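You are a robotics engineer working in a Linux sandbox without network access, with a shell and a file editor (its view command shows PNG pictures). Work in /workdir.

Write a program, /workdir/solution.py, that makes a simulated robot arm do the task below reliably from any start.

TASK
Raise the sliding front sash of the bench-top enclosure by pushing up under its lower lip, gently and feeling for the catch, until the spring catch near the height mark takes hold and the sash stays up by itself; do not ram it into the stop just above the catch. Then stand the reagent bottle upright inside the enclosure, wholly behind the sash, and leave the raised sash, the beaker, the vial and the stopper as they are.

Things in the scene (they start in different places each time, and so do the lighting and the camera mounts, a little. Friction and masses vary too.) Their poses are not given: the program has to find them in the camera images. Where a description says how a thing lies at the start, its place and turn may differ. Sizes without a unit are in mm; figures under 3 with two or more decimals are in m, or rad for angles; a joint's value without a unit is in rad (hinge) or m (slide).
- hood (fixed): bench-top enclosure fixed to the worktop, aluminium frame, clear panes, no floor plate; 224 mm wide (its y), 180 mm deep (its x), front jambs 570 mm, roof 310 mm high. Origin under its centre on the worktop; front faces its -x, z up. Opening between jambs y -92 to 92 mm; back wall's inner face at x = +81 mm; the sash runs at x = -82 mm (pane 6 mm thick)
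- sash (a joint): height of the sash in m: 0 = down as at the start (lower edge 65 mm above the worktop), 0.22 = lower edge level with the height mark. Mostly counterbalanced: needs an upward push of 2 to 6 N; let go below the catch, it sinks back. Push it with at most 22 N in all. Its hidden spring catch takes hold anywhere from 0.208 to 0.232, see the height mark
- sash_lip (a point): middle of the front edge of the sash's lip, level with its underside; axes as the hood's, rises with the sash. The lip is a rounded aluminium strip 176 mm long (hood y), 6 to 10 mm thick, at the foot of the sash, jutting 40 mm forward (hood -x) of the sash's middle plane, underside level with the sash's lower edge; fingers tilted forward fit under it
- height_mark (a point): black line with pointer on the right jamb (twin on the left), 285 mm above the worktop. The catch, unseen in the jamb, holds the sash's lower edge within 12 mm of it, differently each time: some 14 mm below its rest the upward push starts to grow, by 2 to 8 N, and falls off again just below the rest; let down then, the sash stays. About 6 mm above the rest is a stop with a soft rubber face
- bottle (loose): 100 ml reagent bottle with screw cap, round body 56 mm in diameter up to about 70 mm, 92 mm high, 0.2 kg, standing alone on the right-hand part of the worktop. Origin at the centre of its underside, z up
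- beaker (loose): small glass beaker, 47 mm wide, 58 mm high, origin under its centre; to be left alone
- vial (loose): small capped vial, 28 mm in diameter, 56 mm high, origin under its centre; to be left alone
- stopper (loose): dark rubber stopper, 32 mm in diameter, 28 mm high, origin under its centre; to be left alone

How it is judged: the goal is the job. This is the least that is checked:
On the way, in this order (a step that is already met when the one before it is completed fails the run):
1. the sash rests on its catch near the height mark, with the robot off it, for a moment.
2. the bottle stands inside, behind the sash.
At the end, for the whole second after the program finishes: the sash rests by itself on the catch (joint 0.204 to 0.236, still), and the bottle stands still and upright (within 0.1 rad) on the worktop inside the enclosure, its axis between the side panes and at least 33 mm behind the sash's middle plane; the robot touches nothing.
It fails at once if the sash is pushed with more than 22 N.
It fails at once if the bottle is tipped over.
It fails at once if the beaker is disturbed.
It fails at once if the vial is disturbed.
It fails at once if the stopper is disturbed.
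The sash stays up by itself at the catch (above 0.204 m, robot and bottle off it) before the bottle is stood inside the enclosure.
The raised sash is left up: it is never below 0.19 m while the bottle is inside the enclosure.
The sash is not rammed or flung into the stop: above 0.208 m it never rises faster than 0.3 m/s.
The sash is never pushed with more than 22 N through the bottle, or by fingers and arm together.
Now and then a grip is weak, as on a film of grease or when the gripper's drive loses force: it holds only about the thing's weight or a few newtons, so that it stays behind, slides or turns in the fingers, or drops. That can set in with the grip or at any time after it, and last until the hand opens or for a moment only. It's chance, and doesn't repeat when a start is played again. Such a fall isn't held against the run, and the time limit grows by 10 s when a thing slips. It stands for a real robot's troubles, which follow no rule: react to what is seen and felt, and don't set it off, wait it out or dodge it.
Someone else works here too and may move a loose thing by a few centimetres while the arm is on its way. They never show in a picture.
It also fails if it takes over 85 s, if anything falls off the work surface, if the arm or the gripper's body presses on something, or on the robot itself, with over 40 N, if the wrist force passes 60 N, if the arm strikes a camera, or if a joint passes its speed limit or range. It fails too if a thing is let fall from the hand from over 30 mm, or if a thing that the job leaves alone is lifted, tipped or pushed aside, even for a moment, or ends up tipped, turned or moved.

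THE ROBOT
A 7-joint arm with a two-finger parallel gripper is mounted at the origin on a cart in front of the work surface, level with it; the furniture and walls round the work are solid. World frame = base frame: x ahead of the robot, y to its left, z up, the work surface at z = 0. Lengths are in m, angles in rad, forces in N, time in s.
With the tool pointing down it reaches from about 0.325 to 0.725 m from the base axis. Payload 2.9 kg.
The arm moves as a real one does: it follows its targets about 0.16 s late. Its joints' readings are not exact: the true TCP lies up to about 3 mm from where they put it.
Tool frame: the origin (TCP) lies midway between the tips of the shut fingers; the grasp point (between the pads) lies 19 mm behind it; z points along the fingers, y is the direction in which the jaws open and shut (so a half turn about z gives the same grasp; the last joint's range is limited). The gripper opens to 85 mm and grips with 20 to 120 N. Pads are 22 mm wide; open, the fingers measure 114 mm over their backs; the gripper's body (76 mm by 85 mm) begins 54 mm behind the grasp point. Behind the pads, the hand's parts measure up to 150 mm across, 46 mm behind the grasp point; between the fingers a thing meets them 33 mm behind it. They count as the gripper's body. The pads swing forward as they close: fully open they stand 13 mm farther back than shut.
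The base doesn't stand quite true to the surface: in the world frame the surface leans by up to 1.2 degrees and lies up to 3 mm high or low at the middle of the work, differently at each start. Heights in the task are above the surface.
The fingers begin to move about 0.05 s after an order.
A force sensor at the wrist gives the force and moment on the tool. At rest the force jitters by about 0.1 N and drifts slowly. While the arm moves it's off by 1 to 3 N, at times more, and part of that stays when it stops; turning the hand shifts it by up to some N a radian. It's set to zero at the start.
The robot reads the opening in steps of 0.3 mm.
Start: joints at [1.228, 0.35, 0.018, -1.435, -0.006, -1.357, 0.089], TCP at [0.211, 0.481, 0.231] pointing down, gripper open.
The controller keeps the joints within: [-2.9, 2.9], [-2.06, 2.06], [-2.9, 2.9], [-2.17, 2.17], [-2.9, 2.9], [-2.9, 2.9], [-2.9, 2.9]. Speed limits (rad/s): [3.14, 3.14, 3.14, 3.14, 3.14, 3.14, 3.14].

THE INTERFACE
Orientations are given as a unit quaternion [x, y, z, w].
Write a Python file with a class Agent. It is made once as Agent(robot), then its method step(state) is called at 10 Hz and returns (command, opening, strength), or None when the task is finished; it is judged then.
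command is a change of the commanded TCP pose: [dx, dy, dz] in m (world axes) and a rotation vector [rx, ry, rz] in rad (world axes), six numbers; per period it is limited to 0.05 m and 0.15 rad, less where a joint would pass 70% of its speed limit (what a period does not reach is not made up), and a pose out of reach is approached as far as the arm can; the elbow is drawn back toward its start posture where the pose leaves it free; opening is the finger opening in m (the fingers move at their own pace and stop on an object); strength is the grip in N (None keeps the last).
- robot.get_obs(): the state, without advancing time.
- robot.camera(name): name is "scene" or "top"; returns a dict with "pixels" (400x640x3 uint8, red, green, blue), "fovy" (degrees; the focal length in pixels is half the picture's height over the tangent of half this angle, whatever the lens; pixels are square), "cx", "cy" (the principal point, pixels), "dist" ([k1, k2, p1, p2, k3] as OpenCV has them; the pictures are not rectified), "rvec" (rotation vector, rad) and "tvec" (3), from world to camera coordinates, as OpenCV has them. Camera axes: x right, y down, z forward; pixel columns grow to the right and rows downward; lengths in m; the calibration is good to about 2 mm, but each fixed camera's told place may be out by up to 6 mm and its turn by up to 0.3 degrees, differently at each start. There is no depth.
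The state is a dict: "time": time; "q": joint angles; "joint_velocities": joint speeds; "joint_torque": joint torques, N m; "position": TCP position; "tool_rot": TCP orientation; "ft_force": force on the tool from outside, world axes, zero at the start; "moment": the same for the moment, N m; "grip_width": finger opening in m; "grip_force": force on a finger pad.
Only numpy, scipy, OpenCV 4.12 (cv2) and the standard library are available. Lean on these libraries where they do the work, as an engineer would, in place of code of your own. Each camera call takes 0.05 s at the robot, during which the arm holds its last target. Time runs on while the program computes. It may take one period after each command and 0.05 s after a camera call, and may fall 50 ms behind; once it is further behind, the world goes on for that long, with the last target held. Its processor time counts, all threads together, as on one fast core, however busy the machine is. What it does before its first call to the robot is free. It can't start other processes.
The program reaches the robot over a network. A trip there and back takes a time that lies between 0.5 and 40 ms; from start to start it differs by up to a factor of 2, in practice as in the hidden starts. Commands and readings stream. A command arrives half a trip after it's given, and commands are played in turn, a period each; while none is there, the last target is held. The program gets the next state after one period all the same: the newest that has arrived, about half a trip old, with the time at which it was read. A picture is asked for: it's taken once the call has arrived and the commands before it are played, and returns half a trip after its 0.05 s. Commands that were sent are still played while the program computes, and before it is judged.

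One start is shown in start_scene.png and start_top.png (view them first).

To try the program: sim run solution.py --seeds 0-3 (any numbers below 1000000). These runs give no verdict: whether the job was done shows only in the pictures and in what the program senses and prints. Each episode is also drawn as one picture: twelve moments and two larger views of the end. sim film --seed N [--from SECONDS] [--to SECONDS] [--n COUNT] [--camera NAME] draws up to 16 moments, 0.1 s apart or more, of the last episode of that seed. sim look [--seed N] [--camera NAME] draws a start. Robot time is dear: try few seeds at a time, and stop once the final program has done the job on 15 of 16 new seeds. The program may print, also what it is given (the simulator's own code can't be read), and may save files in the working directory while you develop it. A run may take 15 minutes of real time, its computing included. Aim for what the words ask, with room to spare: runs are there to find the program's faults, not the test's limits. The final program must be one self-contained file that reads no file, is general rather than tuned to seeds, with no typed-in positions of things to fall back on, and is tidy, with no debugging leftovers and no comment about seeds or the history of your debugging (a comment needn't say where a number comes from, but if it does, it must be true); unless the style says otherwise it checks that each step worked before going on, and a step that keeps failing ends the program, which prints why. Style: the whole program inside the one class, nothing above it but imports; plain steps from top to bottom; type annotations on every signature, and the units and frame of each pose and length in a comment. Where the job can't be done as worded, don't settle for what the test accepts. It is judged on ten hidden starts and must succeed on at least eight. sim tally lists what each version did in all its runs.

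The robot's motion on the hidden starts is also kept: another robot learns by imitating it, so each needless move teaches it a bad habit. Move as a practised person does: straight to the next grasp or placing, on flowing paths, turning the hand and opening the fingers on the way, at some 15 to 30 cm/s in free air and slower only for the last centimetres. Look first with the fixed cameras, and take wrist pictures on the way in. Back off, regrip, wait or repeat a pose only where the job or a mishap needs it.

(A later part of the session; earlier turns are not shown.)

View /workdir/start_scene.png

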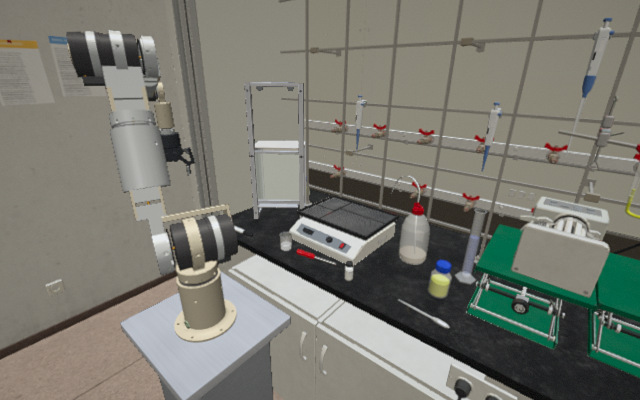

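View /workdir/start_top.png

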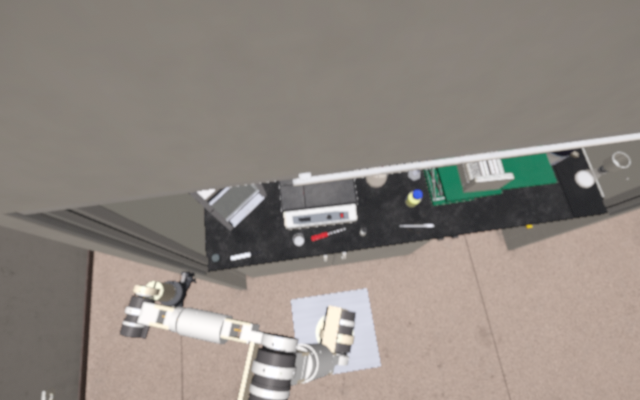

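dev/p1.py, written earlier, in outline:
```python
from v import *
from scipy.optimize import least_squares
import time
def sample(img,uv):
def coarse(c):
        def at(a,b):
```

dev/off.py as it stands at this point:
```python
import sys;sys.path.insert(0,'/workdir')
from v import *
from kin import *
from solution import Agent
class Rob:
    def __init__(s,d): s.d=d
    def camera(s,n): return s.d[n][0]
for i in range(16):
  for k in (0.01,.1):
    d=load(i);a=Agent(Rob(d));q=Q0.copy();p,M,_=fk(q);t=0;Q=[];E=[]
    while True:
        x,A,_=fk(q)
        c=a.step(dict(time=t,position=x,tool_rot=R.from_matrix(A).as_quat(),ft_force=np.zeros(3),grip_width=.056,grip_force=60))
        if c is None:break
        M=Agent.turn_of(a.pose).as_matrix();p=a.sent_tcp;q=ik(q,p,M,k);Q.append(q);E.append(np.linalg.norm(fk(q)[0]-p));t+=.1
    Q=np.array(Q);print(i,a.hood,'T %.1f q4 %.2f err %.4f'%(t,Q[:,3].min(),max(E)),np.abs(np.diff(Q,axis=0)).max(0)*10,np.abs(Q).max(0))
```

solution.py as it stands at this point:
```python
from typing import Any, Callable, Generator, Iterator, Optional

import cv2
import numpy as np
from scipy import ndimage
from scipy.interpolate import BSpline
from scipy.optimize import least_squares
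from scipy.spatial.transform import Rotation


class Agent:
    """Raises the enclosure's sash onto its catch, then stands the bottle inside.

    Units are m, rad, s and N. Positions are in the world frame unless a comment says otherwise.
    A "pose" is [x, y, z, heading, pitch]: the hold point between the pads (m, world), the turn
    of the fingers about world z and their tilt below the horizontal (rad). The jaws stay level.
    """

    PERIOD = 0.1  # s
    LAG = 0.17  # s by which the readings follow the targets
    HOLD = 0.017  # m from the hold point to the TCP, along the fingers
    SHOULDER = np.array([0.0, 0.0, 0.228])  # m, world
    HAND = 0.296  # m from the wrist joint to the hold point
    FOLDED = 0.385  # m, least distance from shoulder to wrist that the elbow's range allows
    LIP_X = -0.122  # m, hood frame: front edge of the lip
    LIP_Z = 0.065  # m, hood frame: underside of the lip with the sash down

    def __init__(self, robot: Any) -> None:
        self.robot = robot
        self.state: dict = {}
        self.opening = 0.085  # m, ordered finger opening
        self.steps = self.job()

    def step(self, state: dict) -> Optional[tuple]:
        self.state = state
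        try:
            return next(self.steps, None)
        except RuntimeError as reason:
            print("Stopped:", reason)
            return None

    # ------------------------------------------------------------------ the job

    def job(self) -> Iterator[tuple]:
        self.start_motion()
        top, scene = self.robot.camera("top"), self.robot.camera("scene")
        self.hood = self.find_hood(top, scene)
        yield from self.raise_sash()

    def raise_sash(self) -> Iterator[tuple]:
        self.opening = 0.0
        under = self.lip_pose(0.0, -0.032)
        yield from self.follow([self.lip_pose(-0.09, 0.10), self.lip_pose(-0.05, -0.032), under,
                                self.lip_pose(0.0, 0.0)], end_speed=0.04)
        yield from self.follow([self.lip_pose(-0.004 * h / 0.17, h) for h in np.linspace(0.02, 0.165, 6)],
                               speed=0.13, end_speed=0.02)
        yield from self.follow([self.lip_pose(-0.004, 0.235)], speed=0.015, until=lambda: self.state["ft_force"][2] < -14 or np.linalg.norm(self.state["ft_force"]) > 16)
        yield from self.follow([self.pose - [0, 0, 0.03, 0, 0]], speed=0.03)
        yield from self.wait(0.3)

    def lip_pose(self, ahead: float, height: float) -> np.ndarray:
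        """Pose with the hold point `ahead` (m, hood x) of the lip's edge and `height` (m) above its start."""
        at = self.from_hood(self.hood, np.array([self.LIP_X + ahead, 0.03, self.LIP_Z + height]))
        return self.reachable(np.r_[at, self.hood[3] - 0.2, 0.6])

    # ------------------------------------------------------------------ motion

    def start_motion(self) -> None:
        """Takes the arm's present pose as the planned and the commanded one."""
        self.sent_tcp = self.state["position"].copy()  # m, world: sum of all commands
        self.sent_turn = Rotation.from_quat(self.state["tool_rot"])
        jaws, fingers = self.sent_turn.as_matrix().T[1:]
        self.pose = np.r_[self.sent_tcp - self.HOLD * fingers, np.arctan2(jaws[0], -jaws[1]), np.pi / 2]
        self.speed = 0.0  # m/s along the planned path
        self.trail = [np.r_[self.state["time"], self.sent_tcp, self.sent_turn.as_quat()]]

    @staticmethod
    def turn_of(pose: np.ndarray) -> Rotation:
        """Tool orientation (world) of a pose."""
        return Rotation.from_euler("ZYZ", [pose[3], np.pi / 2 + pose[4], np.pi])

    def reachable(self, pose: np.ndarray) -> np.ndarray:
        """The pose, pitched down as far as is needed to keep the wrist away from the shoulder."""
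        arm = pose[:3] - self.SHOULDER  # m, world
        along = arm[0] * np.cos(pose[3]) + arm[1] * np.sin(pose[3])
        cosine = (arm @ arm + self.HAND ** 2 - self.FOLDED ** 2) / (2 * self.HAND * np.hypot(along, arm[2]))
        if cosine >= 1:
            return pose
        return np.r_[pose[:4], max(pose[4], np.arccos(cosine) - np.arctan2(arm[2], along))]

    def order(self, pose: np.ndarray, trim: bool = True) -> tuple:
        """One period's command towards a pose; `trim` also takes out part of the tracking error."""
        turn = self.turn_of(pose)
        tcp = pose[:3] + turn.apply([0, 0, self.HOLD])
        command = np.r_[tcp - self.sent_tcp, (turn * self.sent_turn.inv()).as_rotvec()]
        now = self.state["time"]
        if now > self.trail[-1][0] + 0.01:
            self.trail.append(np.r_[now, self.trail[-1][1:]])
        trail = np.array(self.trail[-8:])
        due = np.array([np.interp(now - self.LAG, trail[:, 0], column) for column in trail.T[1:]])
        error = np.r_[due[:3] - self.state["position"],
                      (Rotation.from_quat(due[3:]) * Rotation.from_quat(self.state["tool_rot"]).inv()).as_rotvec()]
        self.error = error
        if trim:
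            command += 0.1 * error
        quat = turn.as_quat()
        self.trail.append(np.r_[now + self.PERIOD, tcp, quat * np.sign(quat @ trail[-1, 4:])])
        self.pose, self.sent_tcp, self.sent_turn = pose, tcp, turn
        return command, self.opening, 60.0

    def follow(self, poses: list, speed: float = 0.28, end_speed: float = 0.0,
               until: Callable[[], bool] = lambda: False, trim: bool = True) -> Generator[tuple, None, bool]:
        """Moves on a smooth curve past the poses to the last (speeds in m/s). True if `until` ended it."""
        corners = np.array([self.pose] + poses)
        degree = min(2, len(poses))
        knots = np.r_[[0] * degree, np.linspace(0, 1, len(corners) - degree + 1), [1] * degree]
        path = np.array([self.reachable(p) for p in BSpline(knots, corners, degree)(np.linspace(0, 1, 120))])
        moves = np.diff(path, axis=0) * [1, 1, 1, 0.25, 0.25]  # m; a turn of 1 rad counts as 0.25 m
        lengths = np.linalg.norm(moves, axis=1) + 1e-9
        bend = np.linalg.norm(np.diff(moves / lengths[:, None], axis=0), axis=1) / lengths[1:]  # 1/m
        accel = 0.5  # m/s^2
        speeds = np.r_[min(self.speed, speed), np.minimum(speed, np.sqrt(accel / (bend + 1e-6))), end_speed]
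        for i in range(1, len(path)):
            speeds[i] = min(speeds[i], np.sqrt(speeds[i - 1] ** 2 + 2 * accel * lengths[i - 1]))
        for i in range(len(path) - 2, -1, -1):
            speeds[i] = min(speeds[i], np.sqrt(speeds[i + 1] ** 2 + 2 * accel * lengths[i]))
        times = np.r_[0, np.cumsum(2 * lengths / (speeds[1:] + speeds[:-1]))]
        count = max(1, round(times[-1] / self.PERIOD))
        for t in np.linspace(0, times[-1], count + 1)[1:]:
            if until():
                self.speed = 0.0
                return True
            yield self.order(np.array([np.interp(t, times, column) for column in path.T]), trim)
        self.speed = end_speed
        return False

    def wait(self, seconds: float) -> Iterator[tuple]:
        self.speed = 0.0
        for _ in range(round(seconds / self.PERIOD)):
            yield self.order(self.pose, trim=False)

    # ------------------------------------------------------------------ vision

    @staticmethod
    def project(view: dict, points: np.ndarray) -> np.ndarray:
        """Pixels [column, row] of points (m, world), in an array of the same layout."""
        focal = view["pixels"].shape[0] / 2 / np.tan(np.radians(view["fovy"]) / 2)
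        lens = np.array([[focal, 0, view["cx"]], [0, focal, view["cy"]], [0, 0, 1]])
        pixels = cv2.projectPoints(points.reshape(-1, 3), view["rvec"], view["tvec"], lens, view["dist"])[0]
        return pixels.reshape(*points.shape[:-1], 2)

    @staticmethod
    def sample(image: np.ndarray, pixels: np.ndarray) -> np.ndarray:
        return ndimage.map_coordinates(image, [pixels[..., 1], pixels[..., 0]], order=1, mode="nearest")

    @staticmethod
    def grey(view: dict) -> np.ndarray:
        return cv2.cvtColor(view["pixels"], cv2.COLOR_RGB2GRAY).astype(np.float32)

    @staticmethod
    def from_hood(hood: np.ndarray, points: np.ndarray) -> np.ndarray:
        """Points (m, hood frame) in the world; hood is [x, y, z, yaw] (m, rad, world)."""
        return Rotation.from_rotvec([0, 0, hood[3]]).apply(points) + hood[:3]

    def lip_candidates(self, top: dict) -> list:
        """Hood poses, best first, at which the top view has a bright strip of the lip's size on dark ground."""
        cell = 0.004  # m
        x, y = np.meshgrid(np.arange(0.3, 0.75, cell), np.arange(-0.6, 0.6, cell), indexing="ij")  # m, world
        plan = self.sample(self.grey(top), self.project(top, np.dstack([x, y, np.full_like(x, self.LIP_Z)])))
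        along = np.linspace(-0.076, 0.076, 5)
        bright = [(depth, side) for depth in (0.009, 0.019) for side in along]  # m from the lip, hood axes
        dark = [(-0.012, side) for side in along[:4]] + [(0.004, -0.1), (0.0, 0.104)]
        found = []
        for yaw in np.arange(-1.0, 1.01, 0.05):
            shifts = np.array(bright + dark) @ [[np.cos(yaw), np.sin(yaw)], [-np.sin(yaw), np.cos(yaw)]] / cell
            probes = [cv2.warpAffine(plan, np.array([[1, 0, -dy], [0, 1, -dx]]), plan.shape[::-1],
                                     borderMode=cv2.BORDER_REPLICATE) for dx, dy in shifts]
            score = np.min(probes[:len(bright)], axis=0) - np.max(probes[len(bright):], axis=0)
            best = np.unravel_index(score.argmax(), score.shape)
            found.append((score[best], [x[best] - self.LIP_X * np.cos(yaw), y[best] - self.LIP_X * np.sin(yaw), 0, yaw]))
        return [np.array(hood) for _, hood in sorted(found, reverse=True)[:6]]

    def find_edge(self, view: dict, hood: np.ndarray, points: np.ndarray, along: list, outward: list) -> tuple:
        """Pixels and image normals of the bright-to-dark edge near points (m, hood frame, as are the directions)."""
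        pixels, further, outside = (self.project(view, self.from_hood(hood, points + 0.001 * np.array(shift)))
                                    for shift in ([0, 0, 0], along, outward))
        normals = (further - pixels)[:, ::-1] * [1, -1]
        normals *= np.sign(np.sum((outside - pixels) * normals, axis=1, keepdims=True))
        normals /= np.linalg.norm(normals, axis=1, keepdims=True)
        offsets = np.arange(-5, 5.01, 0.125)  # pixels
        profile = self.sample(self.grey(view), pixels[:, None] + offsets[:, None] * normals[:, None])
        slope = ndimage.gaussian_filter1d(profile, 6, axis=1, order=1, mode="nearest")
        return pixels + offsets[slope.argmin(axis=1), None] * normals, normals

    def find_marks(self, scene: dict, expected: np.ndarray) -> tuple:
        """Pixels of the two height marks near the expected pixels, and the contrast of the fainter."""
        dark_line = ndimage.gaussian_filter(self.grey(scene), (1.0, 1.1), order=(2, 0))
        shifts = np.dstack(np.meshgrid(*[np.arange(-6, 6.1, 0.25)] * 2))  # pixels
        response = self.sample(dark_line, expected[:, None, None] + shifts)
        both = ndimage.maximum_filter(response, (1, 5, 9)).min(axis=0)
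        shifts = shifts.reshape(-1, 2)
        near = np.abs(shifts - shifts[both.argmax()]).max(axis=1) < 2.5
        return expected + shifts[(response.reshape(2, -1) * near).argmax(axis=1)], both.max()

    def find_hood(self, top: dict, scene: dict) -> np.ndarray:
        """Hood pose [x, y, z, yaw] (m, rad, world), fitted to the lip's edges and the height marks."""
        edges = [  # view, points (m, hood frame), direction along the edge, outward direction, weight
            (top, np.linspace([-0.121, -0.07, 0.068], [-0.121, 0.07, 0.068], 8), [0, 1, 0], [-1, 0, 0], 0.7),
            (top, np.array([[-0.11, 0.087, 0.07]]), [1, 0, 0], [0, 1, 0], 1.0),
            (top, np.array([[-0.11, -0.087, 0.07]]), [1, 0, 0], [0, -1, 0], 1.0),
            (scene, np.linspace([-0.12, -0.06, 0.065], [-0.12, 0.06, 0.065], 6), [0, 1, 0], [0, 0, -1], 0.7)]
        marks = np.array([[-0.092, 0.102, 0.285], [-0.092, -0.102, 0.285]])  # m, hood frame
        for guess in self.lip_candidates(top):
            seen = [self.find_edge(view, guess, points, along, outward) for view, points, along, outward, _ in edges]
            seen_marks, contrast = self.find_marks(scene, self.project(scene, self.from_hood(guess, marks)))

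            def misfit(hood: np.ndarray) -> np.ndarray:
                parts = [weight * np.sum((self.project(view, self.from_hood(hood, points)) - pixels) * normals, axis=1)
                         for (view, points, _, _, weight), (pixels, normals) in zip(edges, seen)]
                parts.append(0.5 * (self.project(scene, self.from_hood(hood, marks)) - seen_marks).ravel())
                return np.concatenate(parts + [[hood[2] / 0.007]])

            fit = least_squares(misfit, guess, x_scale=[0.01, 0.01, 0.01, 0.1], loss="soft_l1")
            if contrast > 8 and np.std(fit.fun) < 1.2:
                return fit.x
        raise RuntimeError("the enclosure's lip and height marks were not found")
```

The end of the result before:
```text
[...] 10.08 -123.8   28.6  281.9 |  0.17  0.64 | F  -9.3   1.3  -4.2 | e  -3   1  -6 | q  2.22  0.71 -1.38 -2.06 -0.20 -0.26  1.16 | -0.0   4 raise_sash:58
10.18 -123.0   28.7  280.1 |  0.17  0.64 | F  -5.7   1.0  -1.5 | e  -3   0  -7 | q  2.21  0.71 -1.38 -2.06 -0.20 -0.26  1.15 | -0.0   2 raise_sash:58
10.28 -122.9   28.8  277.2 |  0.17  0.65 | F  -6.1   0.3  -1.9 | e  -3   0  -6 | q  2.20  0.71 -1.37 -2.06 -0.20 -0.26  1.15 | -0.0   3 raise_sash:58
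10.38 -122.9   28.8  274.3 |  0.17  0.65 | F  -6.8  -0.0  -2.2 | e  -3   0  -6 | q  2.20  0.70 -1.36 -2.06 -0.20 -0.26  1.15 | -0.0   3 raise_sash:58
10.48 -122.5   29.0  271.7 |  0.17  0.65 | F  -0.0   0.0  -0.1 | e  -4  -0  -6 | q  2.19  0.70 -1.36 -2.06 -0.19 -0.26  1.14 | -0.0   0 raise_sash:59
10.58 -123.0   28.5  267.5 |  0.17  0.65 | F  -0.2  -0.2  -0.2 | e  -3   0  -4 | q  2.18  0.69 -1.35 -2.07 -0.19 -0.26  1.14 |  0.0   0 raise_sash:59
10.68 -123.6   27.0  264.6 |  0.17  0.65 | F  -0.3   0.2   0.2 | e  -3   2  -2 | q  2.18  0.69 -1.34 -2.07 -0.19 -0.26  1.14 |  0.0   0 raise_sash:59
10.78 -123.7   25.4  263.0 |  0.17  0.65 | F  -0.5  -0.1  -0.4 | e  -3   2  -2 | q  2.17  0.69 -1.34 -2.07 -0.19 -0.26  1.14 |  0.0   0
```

```bash
cd /workdir; sim film --seed 11 --from 3.3 --to 8 --n 4 --camera scene; sim film --seed 11 --from 3.3 --to 8 --n 4 --camera side; cd dev; cat > p4.py <<'E'
from p1 import *
# red switch of the shaker as a fixed landmark
for i in range(16):
    d=load(i);uv=[]
    for nm in('top','scene'):
        c=d[nm][0];p=c['pixels'].astype(float);r=p[...,0]-p[...,1:].max(2)
        u=proj(c,[.468,-.112,.05])[0].round().astype(int);w=np.clip(r[u[1]-7:u[1]+8,u[0]-7:u[0]+8]-30,0,None)
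        Y,X=np.mgrid[-7:8,-7:8];uv.append(u+[(w*X).sum()/w.sum(),(w*Y).sum()/w.sum()])
    f=least_squares(lambda p:np.r_[proj(d['top'][0],p)[0]-uv[0],proj(d['scene'][0],p)[0]-uv[1]],[.5,-.1,.05])
    print(i,(1000*hit(d['top'][0],uv[0],.05)).round(1),(1000*hit(d['scene'][0],uv[1],.05)).round(1),(1000*f.x).round(1),f.fun.round(1))
E
python3 p4.py
```

View /workdir/pics/film_18_11.png

```text
picture: /workdir/pics/part_0_11.png
0 [ 465.7 -102.9   50. ] [472.5 -96.2  50. ] [ 464.1 -102.2   55.7] [-0.  0.  0. -0.]
1 [458.1 -93.9  50. ] [469.6 -97.4  50. ] [461.8 -98.1  52.8] [ 0.9 -1.1 -1.1  0.3]
2 [ 466.7 -101.2   50. ] [460.1 -95.7  50. ] [463.1 -97.5  50.2] [-0.7  0.9  0.9 -0.2]
3 [ 460.7 -106.4   50. ] [ 458.5 -100.    50. ] [ 457.5 -103.5   52.3] [-0.6  0.6  0.7 -0.1]
4 [457.3 -98.   50. ] [467.2 -93.1  50. ] [457.1 -98.6  56.7] [ 0.3 -0.3 -0.3  0.1]
5 [ 460.2 -102.5   50. ] [461.1 -99.2  50. ] [ 458.9 -101.5   52. ] [-0.2  0.2  0.2 -0.1]
6 [ 463.  -102.5   50. ] [479.7 -84.3  50. ] [ 458.  -100.2   66.7] [-0.2  0.2  0.2 -0.1]
7 [ 460.9 -102.5   50. ] [464.3 -99.7  50. ] [ 460.4 -102.3   52.5] [ 0. -0. -0.  0.]
8 [ 461.9 -105.9   50. ] [ 472.  -100.7   50. ] [ 461.4 -106.4   56.7] [ 0.2 -0.3 -0.3  0.1]
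9 [ 469.2 -100.4   50. ] [468.6 -90.9  50. ] [464.9 -96.7  54.6] [-0.7  0.7  0.8 -0.2]
10 [462.1 -99.5  50. ] [478.4 -89.7  50. ] [ 460.8 -100.    61. ] [ 0.3 -0.4 -0.4  0.1]
11 [ 452.5 -101.5   50. ] [ 454.1 -102.1   50. ] [ 453.  -102.1   50.3] [ 0.1 -0.1 -0.2  0. ]
12 [460.7 -97.2  50. ] [464.3 -98.1  50. ] [461.8 -98.4  50.9] [ 0.3 -0.3 -0.3  0.1]
13 [472.1 -98.6  50. ] [469.7 -96.1  50. ] [470.6 -97.1  50.3] [-0.3  0.3  0.4 -0.1]
14 [460.  -94.5  50. ] [470.  -87.7  50. ] [458.8 -94.6  57.1] [ 0.2 -0.2 -0.2  0.1]
15 [461.9 -98.9  50. ] [ 455.  -107.9   50. ] [ 464.6 -100.4   43.1] [ 0.2 -0.2 -0.3  0.1]
refused: cameras: scene, top
```

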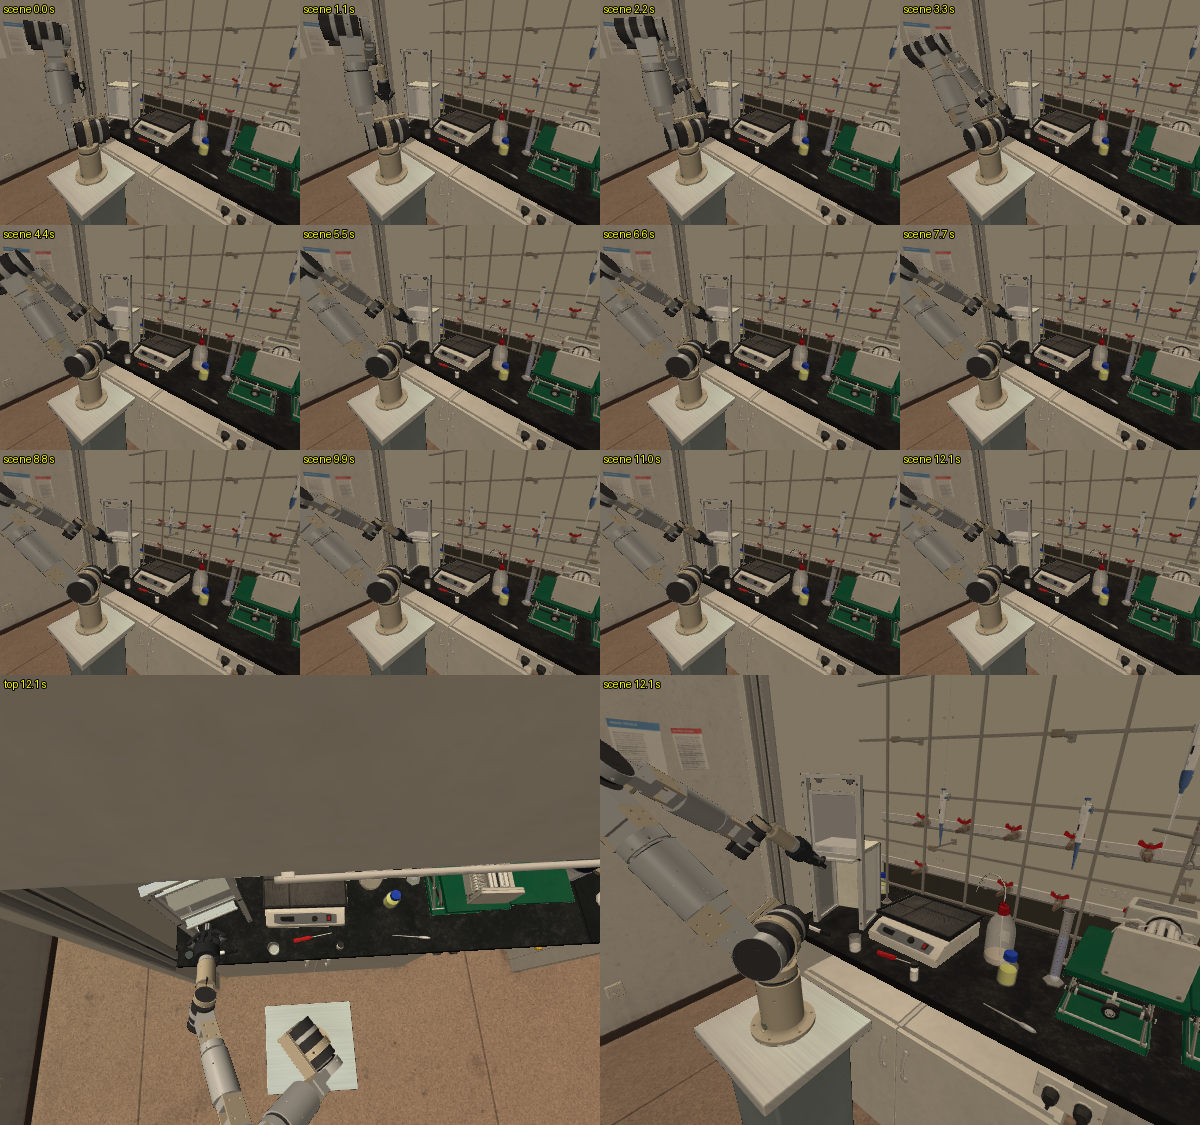

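```bash
cd /workdir/dev; cat > p5.py <<'E'
from p1 import *
from scipy import ndimage as ni
def spots(c,col):
    r,g,b=np.moveaxis(c['pixels'].astype(np.float32),2,0)
    s=(b-np.maximum(r,g))/(b+30) if col=='b' else (np.minimum(r,g)-b-1.5*np.abs(r-g))/(g+30)
    l,n=ni.label(s>(.25 if col=='b' else .16));o=[]
    for k,sl in enumerate(ni.find_objects(l),1):
        m=l[sl]==k
        if m.sum()>15:o.append([*(np.argwhere(m).mean(0)+[sl[0].start,sl[1].start])[::-1],m.sum(),s[sl][m].max()])
    return np.array(o)
B=np.load('bottles.npy')
for i in range(16):
    d=load(i);out=[];uv={}
    for nm in('top','scene'):
      for col,z in(('b',0),('y',-.06)):
        c=d[nm][0];o=spots(c,col);p=B[i]+[0,0,z];k=np.linalg.norm(o[:,:2]-proj(c,p),axis=1).argmin()
        Z=(R.from_rotvec(c['rvec']).apply(p)+c['tvec'])[2];out.append('%d %4d %.2f'%(len(o),o[k,2]*(Z/K(c)[0,0])**2*1e6,o[k,3]));uv[nm,col]=o[k,:2]
    f=least_squares(lambda p:np.r_[proj(d['top'][0],p)[0]-uv['top','b'],proj(d['scene'][0],p)[0]-uv['scene','b']],B[i])
    P=hit(d['top'][0],uv['top','b'],.09);P2=hit(d['scene'][0],uv['scene','b'],.09)
    print(i,out,f.x,f.fun.round(1),(hit(d['top'][0],uv['top','y'],.025)-P)[:2],(hit(d['scene'][0],uv['scene','y'],.025)-P2)[:2])
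E
python3 p5.py
```

```text
0 ['1 1374 0.44', '2 1306 0.27', '1 1336 0.45', '2 2728 0.41'] [ 0.447 -0.275  0.093] [-0.5  0.5  0.5 -0.2] [-0.011  0.008] [-0.003 -0.002]
1 ['1 1376 0.43', '2 1984 0.37', '2 1152 0.49', '3 2438 0.45'] [ 0.518 -0.306  0.091] [ 0.4 -0.4 -0.4  0.1] [-0.011  0.008] [-0.001  0.   ]
2 ['1 1445 0.44', '2 1776 0.30', '1 1465 0.50', '2 3022 0.43'] [ 0.471 -0.27   0.087] [-1.5  1.5  1.5 -0.4] [-0.014  0.011] [-0.001  0.002]
3 ['1 1517 0.45', '1 1641 0.28', '1 1224 0.50', '2 2510 0.45'] [ 0.518 -0.352  0.093] [-1.5  1.2  1.3 -0.4] [-0.01  0.01] [0.002 0.002]
4 ['1 1484 0.49', '2 1518 0.31', '1 1299 0.50', '2 2138 0.44'] [ 0.457 -0.305  0.098] [-0.2  0.2  0.2 -0.1] [-0.014  0.01 ] [0.001 0.001]
5 ['1 1516 0.49', '2 1605 0.32', '1 1430 0.53', '3 3104 0.48'] [ 0.424 -0.278  0.092] [-0.8  0.8  0.7 -0.2] [-0.01   0.015] [-0.002 -0.   ]
6 ['1 1532 0.48', '1 1585 0.30', '1 1397 0.51', '2 3092 0.43'] [ 0.461 -0.385  0.104] [-1.   0.7  0.8 -0.3] [-0.012  0.009] [-0.004  0.001]
7 ['1 1596 0.49', '2 1824 0.31', '1 1186 0.52', '2 3060 0.44'] [ 0.52  -0.33   0.089] [-0.7  0.7  0.7 -0.3] [-0.008  0.014] [-0.001  0.001]
8 ['1 1398 0.47', '2 1739 0.33', '2 1321 0.44', '4 3024 0.49'] [ 0.421 -0.305  0.099] [-0.4  0.4  0.4 -0.1] [-0.009  0.013] [-0.001  0.   ]
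9 ['1 1527 0.50', '2 1429 0.30', '1 1388 0.53', '2 2846 0.44'] [ 0.423 -0.253  0.095] [-1.4  1.1  1.2 -0.4] [-0.014  0.01 ] [-0.003 -0.001]
10 ['1 1324 0.43', '1 1265 0.30', '1 1250 0.45', '2 2303 0.38'] [ 0.416 -0.291  0.098] [-0.2  0.2  0.2 -0. ] [-0.01  0.01] [-0.001 -0.003]
11 ['1 1525 0.46', '2 2144 0.33', '2 1337 0.53', '3 3093 0.43'] [ 0.52  -0.364  0.092] [-0.5  0.4  0.4 -0.1] [-0.011  0.012] [-0.002  0.002]
12 ['1 1613 0.49', '2 1381 0.30', '2 1358 0.53', '2 2546 0.44'] [ 0.446 -0.25   0.092] [-0.2  0.2  0.2 -0. ] [-0.011  0.008] [ 0.002 -0.003]
13 ['1 1253 0.47', '2 1892 0.31', '1 1397 0.53', '2 3243 0.44'] [ 0.55  -0.372  0.089] [-0.5  0.4  0.4 -0.1] [-0.007  0.012] [-0.003  0.002]
14 ['1 1395 0.45', '2 1531 0.30', '1 1239 0.44', '2 2641 0.39'] [ 0.439 -0.243  0.095] [-0.4  0.4  0.4 -0.1] [-0.013  0.009] [0.    0.001]
15 ['1 1458 0.46', '2 1258 0.28', '1 1330 0.54', '2 3030 0.42'] [ 0.395 -0.241  0.079] [-0.3  0.3  0.3 -0.1] [-0.01   0.013] [0.003 0.003]
```

```bash
cd /workdir; python3 - <<'E'
s=open('solution.py').read()
a=s.index("    def job(self)"); b=s.index("    # ------------------------------------------------------------------ motion")
s=s[:a]+'''    def job(self) -> Iterator[tuple]:
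        self.start_motion()
        top, scene = self.robot.camera("top"), self.robot.camera("scene")
        self.hood = self.find_hood(top, scene)
        yield from self.raise_sash()
        top, scene = self.robot.camera("top"), self.robot.camera("scene")
        bottle = self.find_bottle(top, scene)
        print("bottle", bottle)
        leave = [self.hood_pose(-0.175, 0.02, 0.24, -0.2), self.hood_pose(-0.175, -0.15, 0.22, 0.0)]
        yield from self.grasp(bottle, self.choose_heading(bottle, top, scene), leave)
        yield from self.carry()
        yield from self.set_down()
        self.opening = 0.074
        yield from self.wait(0.3)
        yield from self.follow([self.hood_pose(-0.08, 0, 0.10), self.hood_pose(-0.17, 0, 0.17)], speed=0.2)
        yield from self.wait(0.2)
        top, scene = self.robot.camera("top"), self.robot.camera("scene")

    def raise_sash(self) -> Iterator[tuple]:
        self.opening = 0.0
        depth = 0.003  # m, hood x: hold point beyond the lip's edge
        for _ in range(3):
            # Scoop under the lip, and stop advancing if the fingers meet it early.
            yield from self.follow([self.lip_pose(-0.08, 0.07), self.lip_pose(-0.06, -0.02), self.lip_pose(-0.035, -0.031)],
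                                   end_speed=0.1)
            self.tare = self.state["ft_force"].copy()
            yield from self.follow([self.lip_pose(depth, -0.033), self.lip_pose(depth, -0.015)], speed=0.1, end_speed=0.06,
                                   until=lambda: np.linalg.norm(self.felt()) > 4)
            depth = min(depth, self.to_hood(self.held_at())[0] - self.LIP_X + 0.002)
            # Lift briskly to just below the lowest place where the catch can be felt.
            yield from self.follow([self.lip_pose(depth - 0.02 * max(h, 0), h) for h in np.linspace(0, 0.165, 6)],
                                   speed=0.15, end_speed=0.02, until=lambda: np.linalg.norm(self.felt()) > 16, trim=False)
            yield from self.feel_for_catch()
            # Let down and back: a sash that is caught leaves the fingers.
            yield from self.follow([self.shifted([-0.008, 0, -0.012])], speed=0.04, trim=False)
            yield from self.wait(0.2)
            print("release", self.felt())
            return

    def feel_for_catch(self) -> Iterator[tuple]:
        """Rises slowly until the push has grown and fallen off again, or the stop is felt."""
        pushes = []
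        while self.to_hood(self.pose[:3])[2] < self.LIP_Z + 0.255 and np.linalg.norm(self.felt()) < 17:
            pushes.append(-self.felt()[2])
            smooth = np.convolve(pushes, [0.5, 0.5], "valid") if len(pushes) > 4 else np.zeros(1)
            growth = smooth - np.minimum.accumulate(smooth)
            peak = growth.argmax()
            if growth[peak] > 1.3 and pushes[-1] < smooth[peak] - 0.6 * growth[peak]:
                print("catch", np.round(pushes, 1))
                return
            give = np.clip(0.0001 * self.felt()[:2], -0.0004, [0, 0.0004])  # m, hood axes
            yield self.order(self.shifted([*give, 0.002]), trim=False)
        print("no catch", np.round(pushes, 1))

    def grasp(self, bottle: np.ndarray, heading: float, via: list) -> Iterator[tuple]:
        self.opening = 0.085
        target = np.r_[bottle + [0, 0, self.GRIP_Z], heading, self.GRIP_PITCH]
        yield from self.follow(via + [self.backed(target, 0.18), self.backed(target, 0.09)], end_speed=0.1)
        target[:2] = self.look_again(bottle)[:2]
        print("again", target)
        yield from self.follow([self.backed(target, 0.06), target], speed=0.12)
        yield from self.wait(0.1)
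        self.opening = 0.0
        yield from self.wait(0.5)

    def carry(self) -> Iterator[tuple]:
        start = self.pose
        front = self.hood_pose(-0.165, -0.13, 0.215, 0.35)
        middle = (start + front) / 2
        middle[:3] = [0.53 * middle[0] / np.hypot(*middle[:2]), 0.53 * middle[1] / np.hypot(*middle[:2]), front[2]]
        yield from self.follow([start + [0, 0, 0.08, 0, 0], start + [0, 0.02, 0.15, 0, 0], middle, front, self.hood_pose(-0.15, -0.005, 0.17, 0.15),
                                self.hood_pose(-0.1, 0, 0.125), self.hood_pose(-0.022, 0, 0.095), self.hood_pose(-0.022, 0, 0.08)], speed=0.25, end_speed=0.03)

    def set_down(self) -> Iterator[tuple]:
        self.tare = self.state["ft_force"].copy()
        touched = yield from self.follow([self.pose - [0, 0, 0.05, 0, 0]], speed=0.03, until=lambda: self.felt()[2] > 2.0, trim=False)
        print("touched", touched)
        yield self.order(np.r_[self.pose[:2], self.held_at()[2], self.pose[3:]], trim=False)

    # ------------------------------------------------------------------ poses and readings

    def hood_pose(self, x: float, y: float, z: float, turn: float = 0.0) -> np.ndarray:
        """Pose at x, y, z (m, hood frame) with the grip's pitch, headed `turn` (rad) left of the hood's x."""
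        return np.r_[self.from_hood(self.hood, np.array([x, y, z])), self.hood[3] + turn, self.GRIP_PITCH]

    def lip_pose(self, ahead: float, height: float) -> np.ndarray:
        """Pose `ahead` (m, hood x) of the lip's edge and `height` (m) above the lip's start.

        It lies a little to the left and is turned to the right, which lets the fingers lie flatter.
        """
        return np.r_[self.hood_pose(self.LIP_X + ahead, 0.03, self.LIP_Z + height, -0.2)[:4], 0.6]

    def shifted(self, shift: list) -> np.ndarray:
        """The planned pose moved by `shift` (m, hood axes)."""
        return self.pose + np.r_[Rotation.from_rotvec([0, 0, self.hood[3]]).apply(shift), 0, 0]

    def backed(self, pose: np.ndarray, distance: float) -> np.ndarray:
        """The pose drawn back along the fingers by `distance` (m)."""
        return pose - np.r_[self.turn_of(pose).apply([0, 0, distance]), 0, 0]

    def held_at(self) -> np.ndarray:
        """Measured hold point (m, world)."""
        return self.state["position"] - Rotation.from_quat(self.state["tool_rot"]).apply([0, 0, self.HOLD])

    def to_hood(self, point: np.ndarray) -> np.ndarray:
        """A point (m, world) in the hood frame."""
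        return Rotation.from_rotvec([0, 0, -self.hood[3]]).apply(point - self.hood[:3])

    def felt(self) -> np.ndarray:
        """Force on the tool since the last tare (N, hood axes)."""
        return Rotation.from_rotvec([0, 0, -self.hood[3]]).apply(self.state["ft_force"] - self.tare)

'''+s[b:]
s=s.replace('''
    def __init__''','''    GRIP_Z = 0.056  # m, bottle frame: where the hold point meets the bottle's axis
    GRIP_PITCH = 0.80  # rad: flat enough to pass under the raised lip
    # m, bottle frame: height on the axis at which each colour's centre appears in each view
    SPOT_Z = {("top", "cap"): 0.108, ("scene", "cap"): 0.090, ("top", "liquid"): 0.0, ("scene", "liquid"): 0.025}

    def __init__''',1)
s+='''
    def spots(self, view: dict, part: str) -> list:
        """Centre (pixels) and area (pixels) of each patch in the colour of the "cap" or the "liquid"."""
        red, green, blue = cv2.split(view["pixels"].astype(np.float32))
        if part == "cap":
            mask = blue - np.maximum(red, green) > 0.25 * (blue + 30)
        else:
            mask = np.minimum(red, green) - blue - 1.5 * np.abs(red - green) > 0.16 * (green + 30)
        _, _, stats, centres = cv2.connectedComponentsWithStats(mask.astype(np.uint8))
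        return [(centre, area) for centre, area in zip(centres[1:], stats[1:, cv2.CC_STAT_AREA]) if 25 < area < 600]

    def whole_cap(self, view: dict, area: float, at: np.ndarray) -> bool:
        """Whether a patch of `area` pixels is as large as an unhidden cap at `at` (m, world)."""
        right, down = Rotation.from_rotvec(view["rvec"]).as_matrix()[:2]
        pixels = self.project(view, np.array([at, at + 0.001 * right]))
        return 1100 < area / np.sum((pixels[1] - pixels[0]) ** 2) < 2000  # mm^2

    def find_bottle(self, top: dict, scene: dict) -> np.ndarray:
        """Centre of the standing bottle's underside (m, world), triangulated from the two views."""
        for part in ("cap", "liquid"):  # from above, the cap may be hidden
            for above, area in self.spots(top, part):
                for aside, _ in self.spots(scene, "cap"):
                    def misfit(at: np.ndarray) -> np.ndarray:
                        return np.r_[self.project(top, at + [0, 0, self.SPOT_Z["top", part]]) - above,
                                     self.project(scene, at + [0, 0, self.SPOT_Z["scene", "cap"]]) - aside]

                    fit = least_squares(misfit, self.held_at(), method="lm")
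                    if np.linalg.norm(fit.fun) < 4.5 and (part != "cap" or self.whole_cap(top, area, fit.x + [0, 0, 0.09])):
                        self.bias = {"top": fit.fun[:2], "scene": fit.fun[2:]}  # pixels
                        return fit.x * [1, 1, 0.7]
        raise RuntimeError("the bottle was not found")

    def look_again(self, bottle: np.ndarray) -> np.ndarray:
        """The bottle's place (m, world) from the first camera that has a clear view of its cap."""
        for name in ("top", "scene"):
            view = self.robot.camera(name)
            cap = bottle + [0, 0, self.SPOT_Z[name, "cap"]]
            for centre, area in self.spots(view, "cap"):
                shift = least_squares(lambda d: self.project(view, cap + np.r_[d, 0]) - centre - self.bias[name],
                                      [0, 0], method="lm").x
                print(name, shift, area, self.whole_cap(view, area, cap))
                if np.linalg.norm(shift) < 0.1 and self.whole_cap(view, area, cap):
                    return bottle + np.r_[shift, 0]
        return bottle

    def choose_heading(self, bottle: np.ndarray, top: dict, scene: dict) -> float:
        """Heading (rad, world) from which the bottle is in reach and the fingers clear its neighbours."""
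        around = np.dstack(np.meshgrid(*[np.arange(-0.14, 0.14, 0.004)] * 2)).reshape(-1, 2)  # m from the bottle
        taken = np.linalg.norm(around, axis=1) > 0.045
        for view in (top, scene):  # free air shows the dark worktop in at least one view
            shade = self.sample(self.grey(view), self.project(view, bottle + np.c_[around, np.full(len(around), 0.035)]))
            taken &= shade > np.percentile(shade, 25) + 35
        things = np.r_[around[taken], [[1.0, 1.0]]]
        low_parts = np.array([[0.01, 0.05], [-0.02, 0.055], [-0.06, 0.03], [-0.06, 0.0],
                              [0.01, -0.05], [-0.02, -0.055], [-0.06, -0.03]])  # m: ahead and left of the hold point
        choices = []
        for turn in np.arange(0.0, 1.45, 0.05):  # rad, left of the line from the base
            heading = np.arctan2(bottle[1], bottle[0]) + turn
            pose = np.r_[bottle + [0, 0, self.GRIP_Z], heading, self.GRIP_PITCH]
            excess = sum(self.reachable(p)[4] - self.GRIP_PITCH for p in (pose, self.backed(pose, 0.06)))
            parts = low_parts @ [[np.cos(heading), np.sin(heading)], [-np.sin(heading), np.cos(heading)]]
            room = np.linalg.norm(things[:, None] - parts, axis=2).min()
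            choices.append((min(room, 0.03) - 0.2 * excess - 0.01 * abs(turn - 0.7), heading, room, excess))
        print("heading", np.round(max(choices), 3))
        return max(choices)[1]
'''
open('solution.py','w').write(s)
E
cd dev; sed -i 's/for k in (0.01,.1)/for k in (0.05,)/' off.py;  python3 off.py | grep -v -e catch -e '^ ' -e touched -e release -e again
```

```text
bottle [ 0.445 -0.274  0.002]
heading [0.03  0.199 0.053 0.   ]
top [ 0. -0.] 81 True
0 [0.598 0.326 0.009 0.349] T 23.4 q4 -2.17 err 0.0000 [1.777 0.764 1.755 0.761 1.721 0.977 2.636] [1.979 0.939 1.407 2.165 1.458 1.335 2.192]
bottle [ 0.516 -0.305  0.001]
heading [0.03  0.167 0.034 0.   ]
top [ 0. -0.] 79 True
1 [0.592 0.374 0.002 0.665] T 23.0 q4 -2.16 err 0.0000 [2.939 0.567 2.24  0.797 1.888 1.103 2.835] [1.876 0.68  1.211 2.156 1.424 1.334 2.022]
bottle [ 0.468 -0.269 -0.002]
heading [0.028 0.178 0.028 0.   ]
top [-0.  0.] 81 True
2 [0.611 0.325 0.004 0.368] T 23.3 q4 -2.16 err 0.0000 [1.571 0.708 1.739 0.752 1.465 0.989 2.342] [1.921 0.943 1.366 2.158 1.495 1.335 2.161]
bottle [ 0.515 -0.351  0.002]
heading [0.03  0.102 0.043 0.   ]
top [ 0. -0.] 85 True
3 [0.56  0.326 0.    0.575] T 23.9 q4 -2.17 err 0.0000 [2.499 0.631 1.752 0.853 1.385 1.025 2.166] [2.127 0.713 1.44  2.169 1.406 1.334 1.968]
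bottle [ 0.456 -0.303  0.006]
heading [0.03  0.112 0.085 0.   ]
top [ 0.001 -0.001] 88 True
4 [0.603 0.345 0.004 0.37 ] T 23.7 q4 -2.16 err 0.0000 [1.843 0.708 2.023 0.748 1.502 0.998 2.477] [1.944 1.037 1.364 2.156 1.475 1.335 2.12 ]
bottle [ 0.422 -0.278  0.001]
heading [0.029 0.218 0.039 0.   ]
top [ 0. -0.] 87 True
5 [0.614 0.357 0.005 0.435] T 23.4 q4 -2.15 err 0.0000 [1.664 0.748 1.863 0.739 1.224 1.037 1.837] [1.887 0.984 1.306 2.15  1.429 1.335 2.239]
bottle [ 0.459 -0.384  0.009]
heading [0.03  0.004 0.086 0.   ]
top [ 0.001 -0.001] 88 True
6 [0.538 0.321 0.014 0.495] T 24.2 q4 -2.16 err 0.0000 [1.86  2.183 2.082 0.873 2.957 1.965 2.301] [2.896 1.32  2.168 2.164 2.146 1.364 1.636]
bottle [ 0.517 -0.329 -0.001]
heading [0.03  0.133 0.049 0.   ]
top [-0.  0.] 91 True
7 [0.598 0.364 0.01  0.421] T 23.8 q4 -2.16 err 0.0000 [1.735 0.699 1.904 0.754 1.494 1.026 2.371] [1.954 1.006 1.351 2.158 1.419 1.335 1.999]
bottle [ 0.42  -0.303  0.006]
heading [0.03  0.124 0.054 0.   ]
top [ 0.001 -0.001] 81 True
8 [0.581 0.368 0.002 0.634] T 23.7 q4 -2.16 err 0.0000 [2.431 0.557 1.86  0.822 1.416 1.107 2.028] [1.958 0.613 1.283 2.164 1.456 1.334 2.189]
bottle [ 0.421 -0.252  0.003]
heading [0.028 0.312 0.043 0.   ]
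top [ 0. -0.] 88 True
9 [0.624 0.333 0.001 0.624] T 23.0 q4 -2.16 err 0.0000 [2.702 0.589 1.908 0.741 2.425 1.011 2.619] [1.724 0.628 1.136 2.162 1.382 1.335 2.266]
bottle [ 0.414 -0.29   0.006]
heading [0.029 0.189 0.077 0.   ]
top [ 0.001 -0.001] 76 True
10 [0.586 0.33  0.011 0.398] T 23.7 q4 -2.16 err 0.9743 [23.196 18.919 21.907  0.779 21.988 26.219 58.   ] [2.639 2.06  1.917 2.156 2.9   2.9   2.9  ]
bottle [ 0.517 -0.362  0.001]
heading [0.03  0.089 0.042 0.   ]
top [ 0. -0.] 87 True
11 [ 0.521  0.337 -0.006  0.368] T 24.0 q4 -2.17 err 1.0444 [58.    31.04  58.     0.896 54.613 51.941 58.   ] [2.9  2.06 2.9  2.17 2.9  2.9  2.9 ]
bottle [ 0.444 -0.25   0.001]
heading [0.029 0.288 0.033 0.   ]
top [ 0. -0.] 91 True
12 [ 0.574  0.374 -0.002  0.415] T 23.5 q4 -2.15 err 0.0000 [2.021 0.748 2.179 0.807 1.533 1.082 2.424] [2.029 1.016 1.382 2.155 1.42  1.334 2.229]
bottle [ 0.547 -0.371 -0.001]
heading [0.03  0.105 0.035 0.   ]
top [-0.  0.] 71 True
13 [0.628 0.368 0.002 0.436] T 23.6 q4 -2.16 err 0.0000 [1.787 0.754 1.208 0.708 1.261 1.049 1.736] [1.824 1.058 1.255 2.162 1.341 1.335 1.882]
bottle [ 0.437 -0.242  0.004]
heading [0.025 0.694 0.031 0.   ]
top [ 0. -0.] 83 True
14 [0.611 0.34  0.005 0.661] T 22.5 q4 -2.16 err 0.0000 [2.58  0.58  1.934 0.766 2.961 1.038 2.963] [1.767 0.659 1.15  2.16  1.106 1.418 2.299]
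bottle [ 0.393 -0.24  -0.007]
heading [0.027 0.452 0.042 0.   ]
top [-0.001  0.001] 88 True
15 [0.607 0.365 0.    0.365] T 23.5 q4 -2.16 err 0.0000 [1.832 0.783 1.253 0.729 1.509 1.014 2.462] [1.912 1.168 1.328 2.163 1.291 1.335 2.38 ]
```

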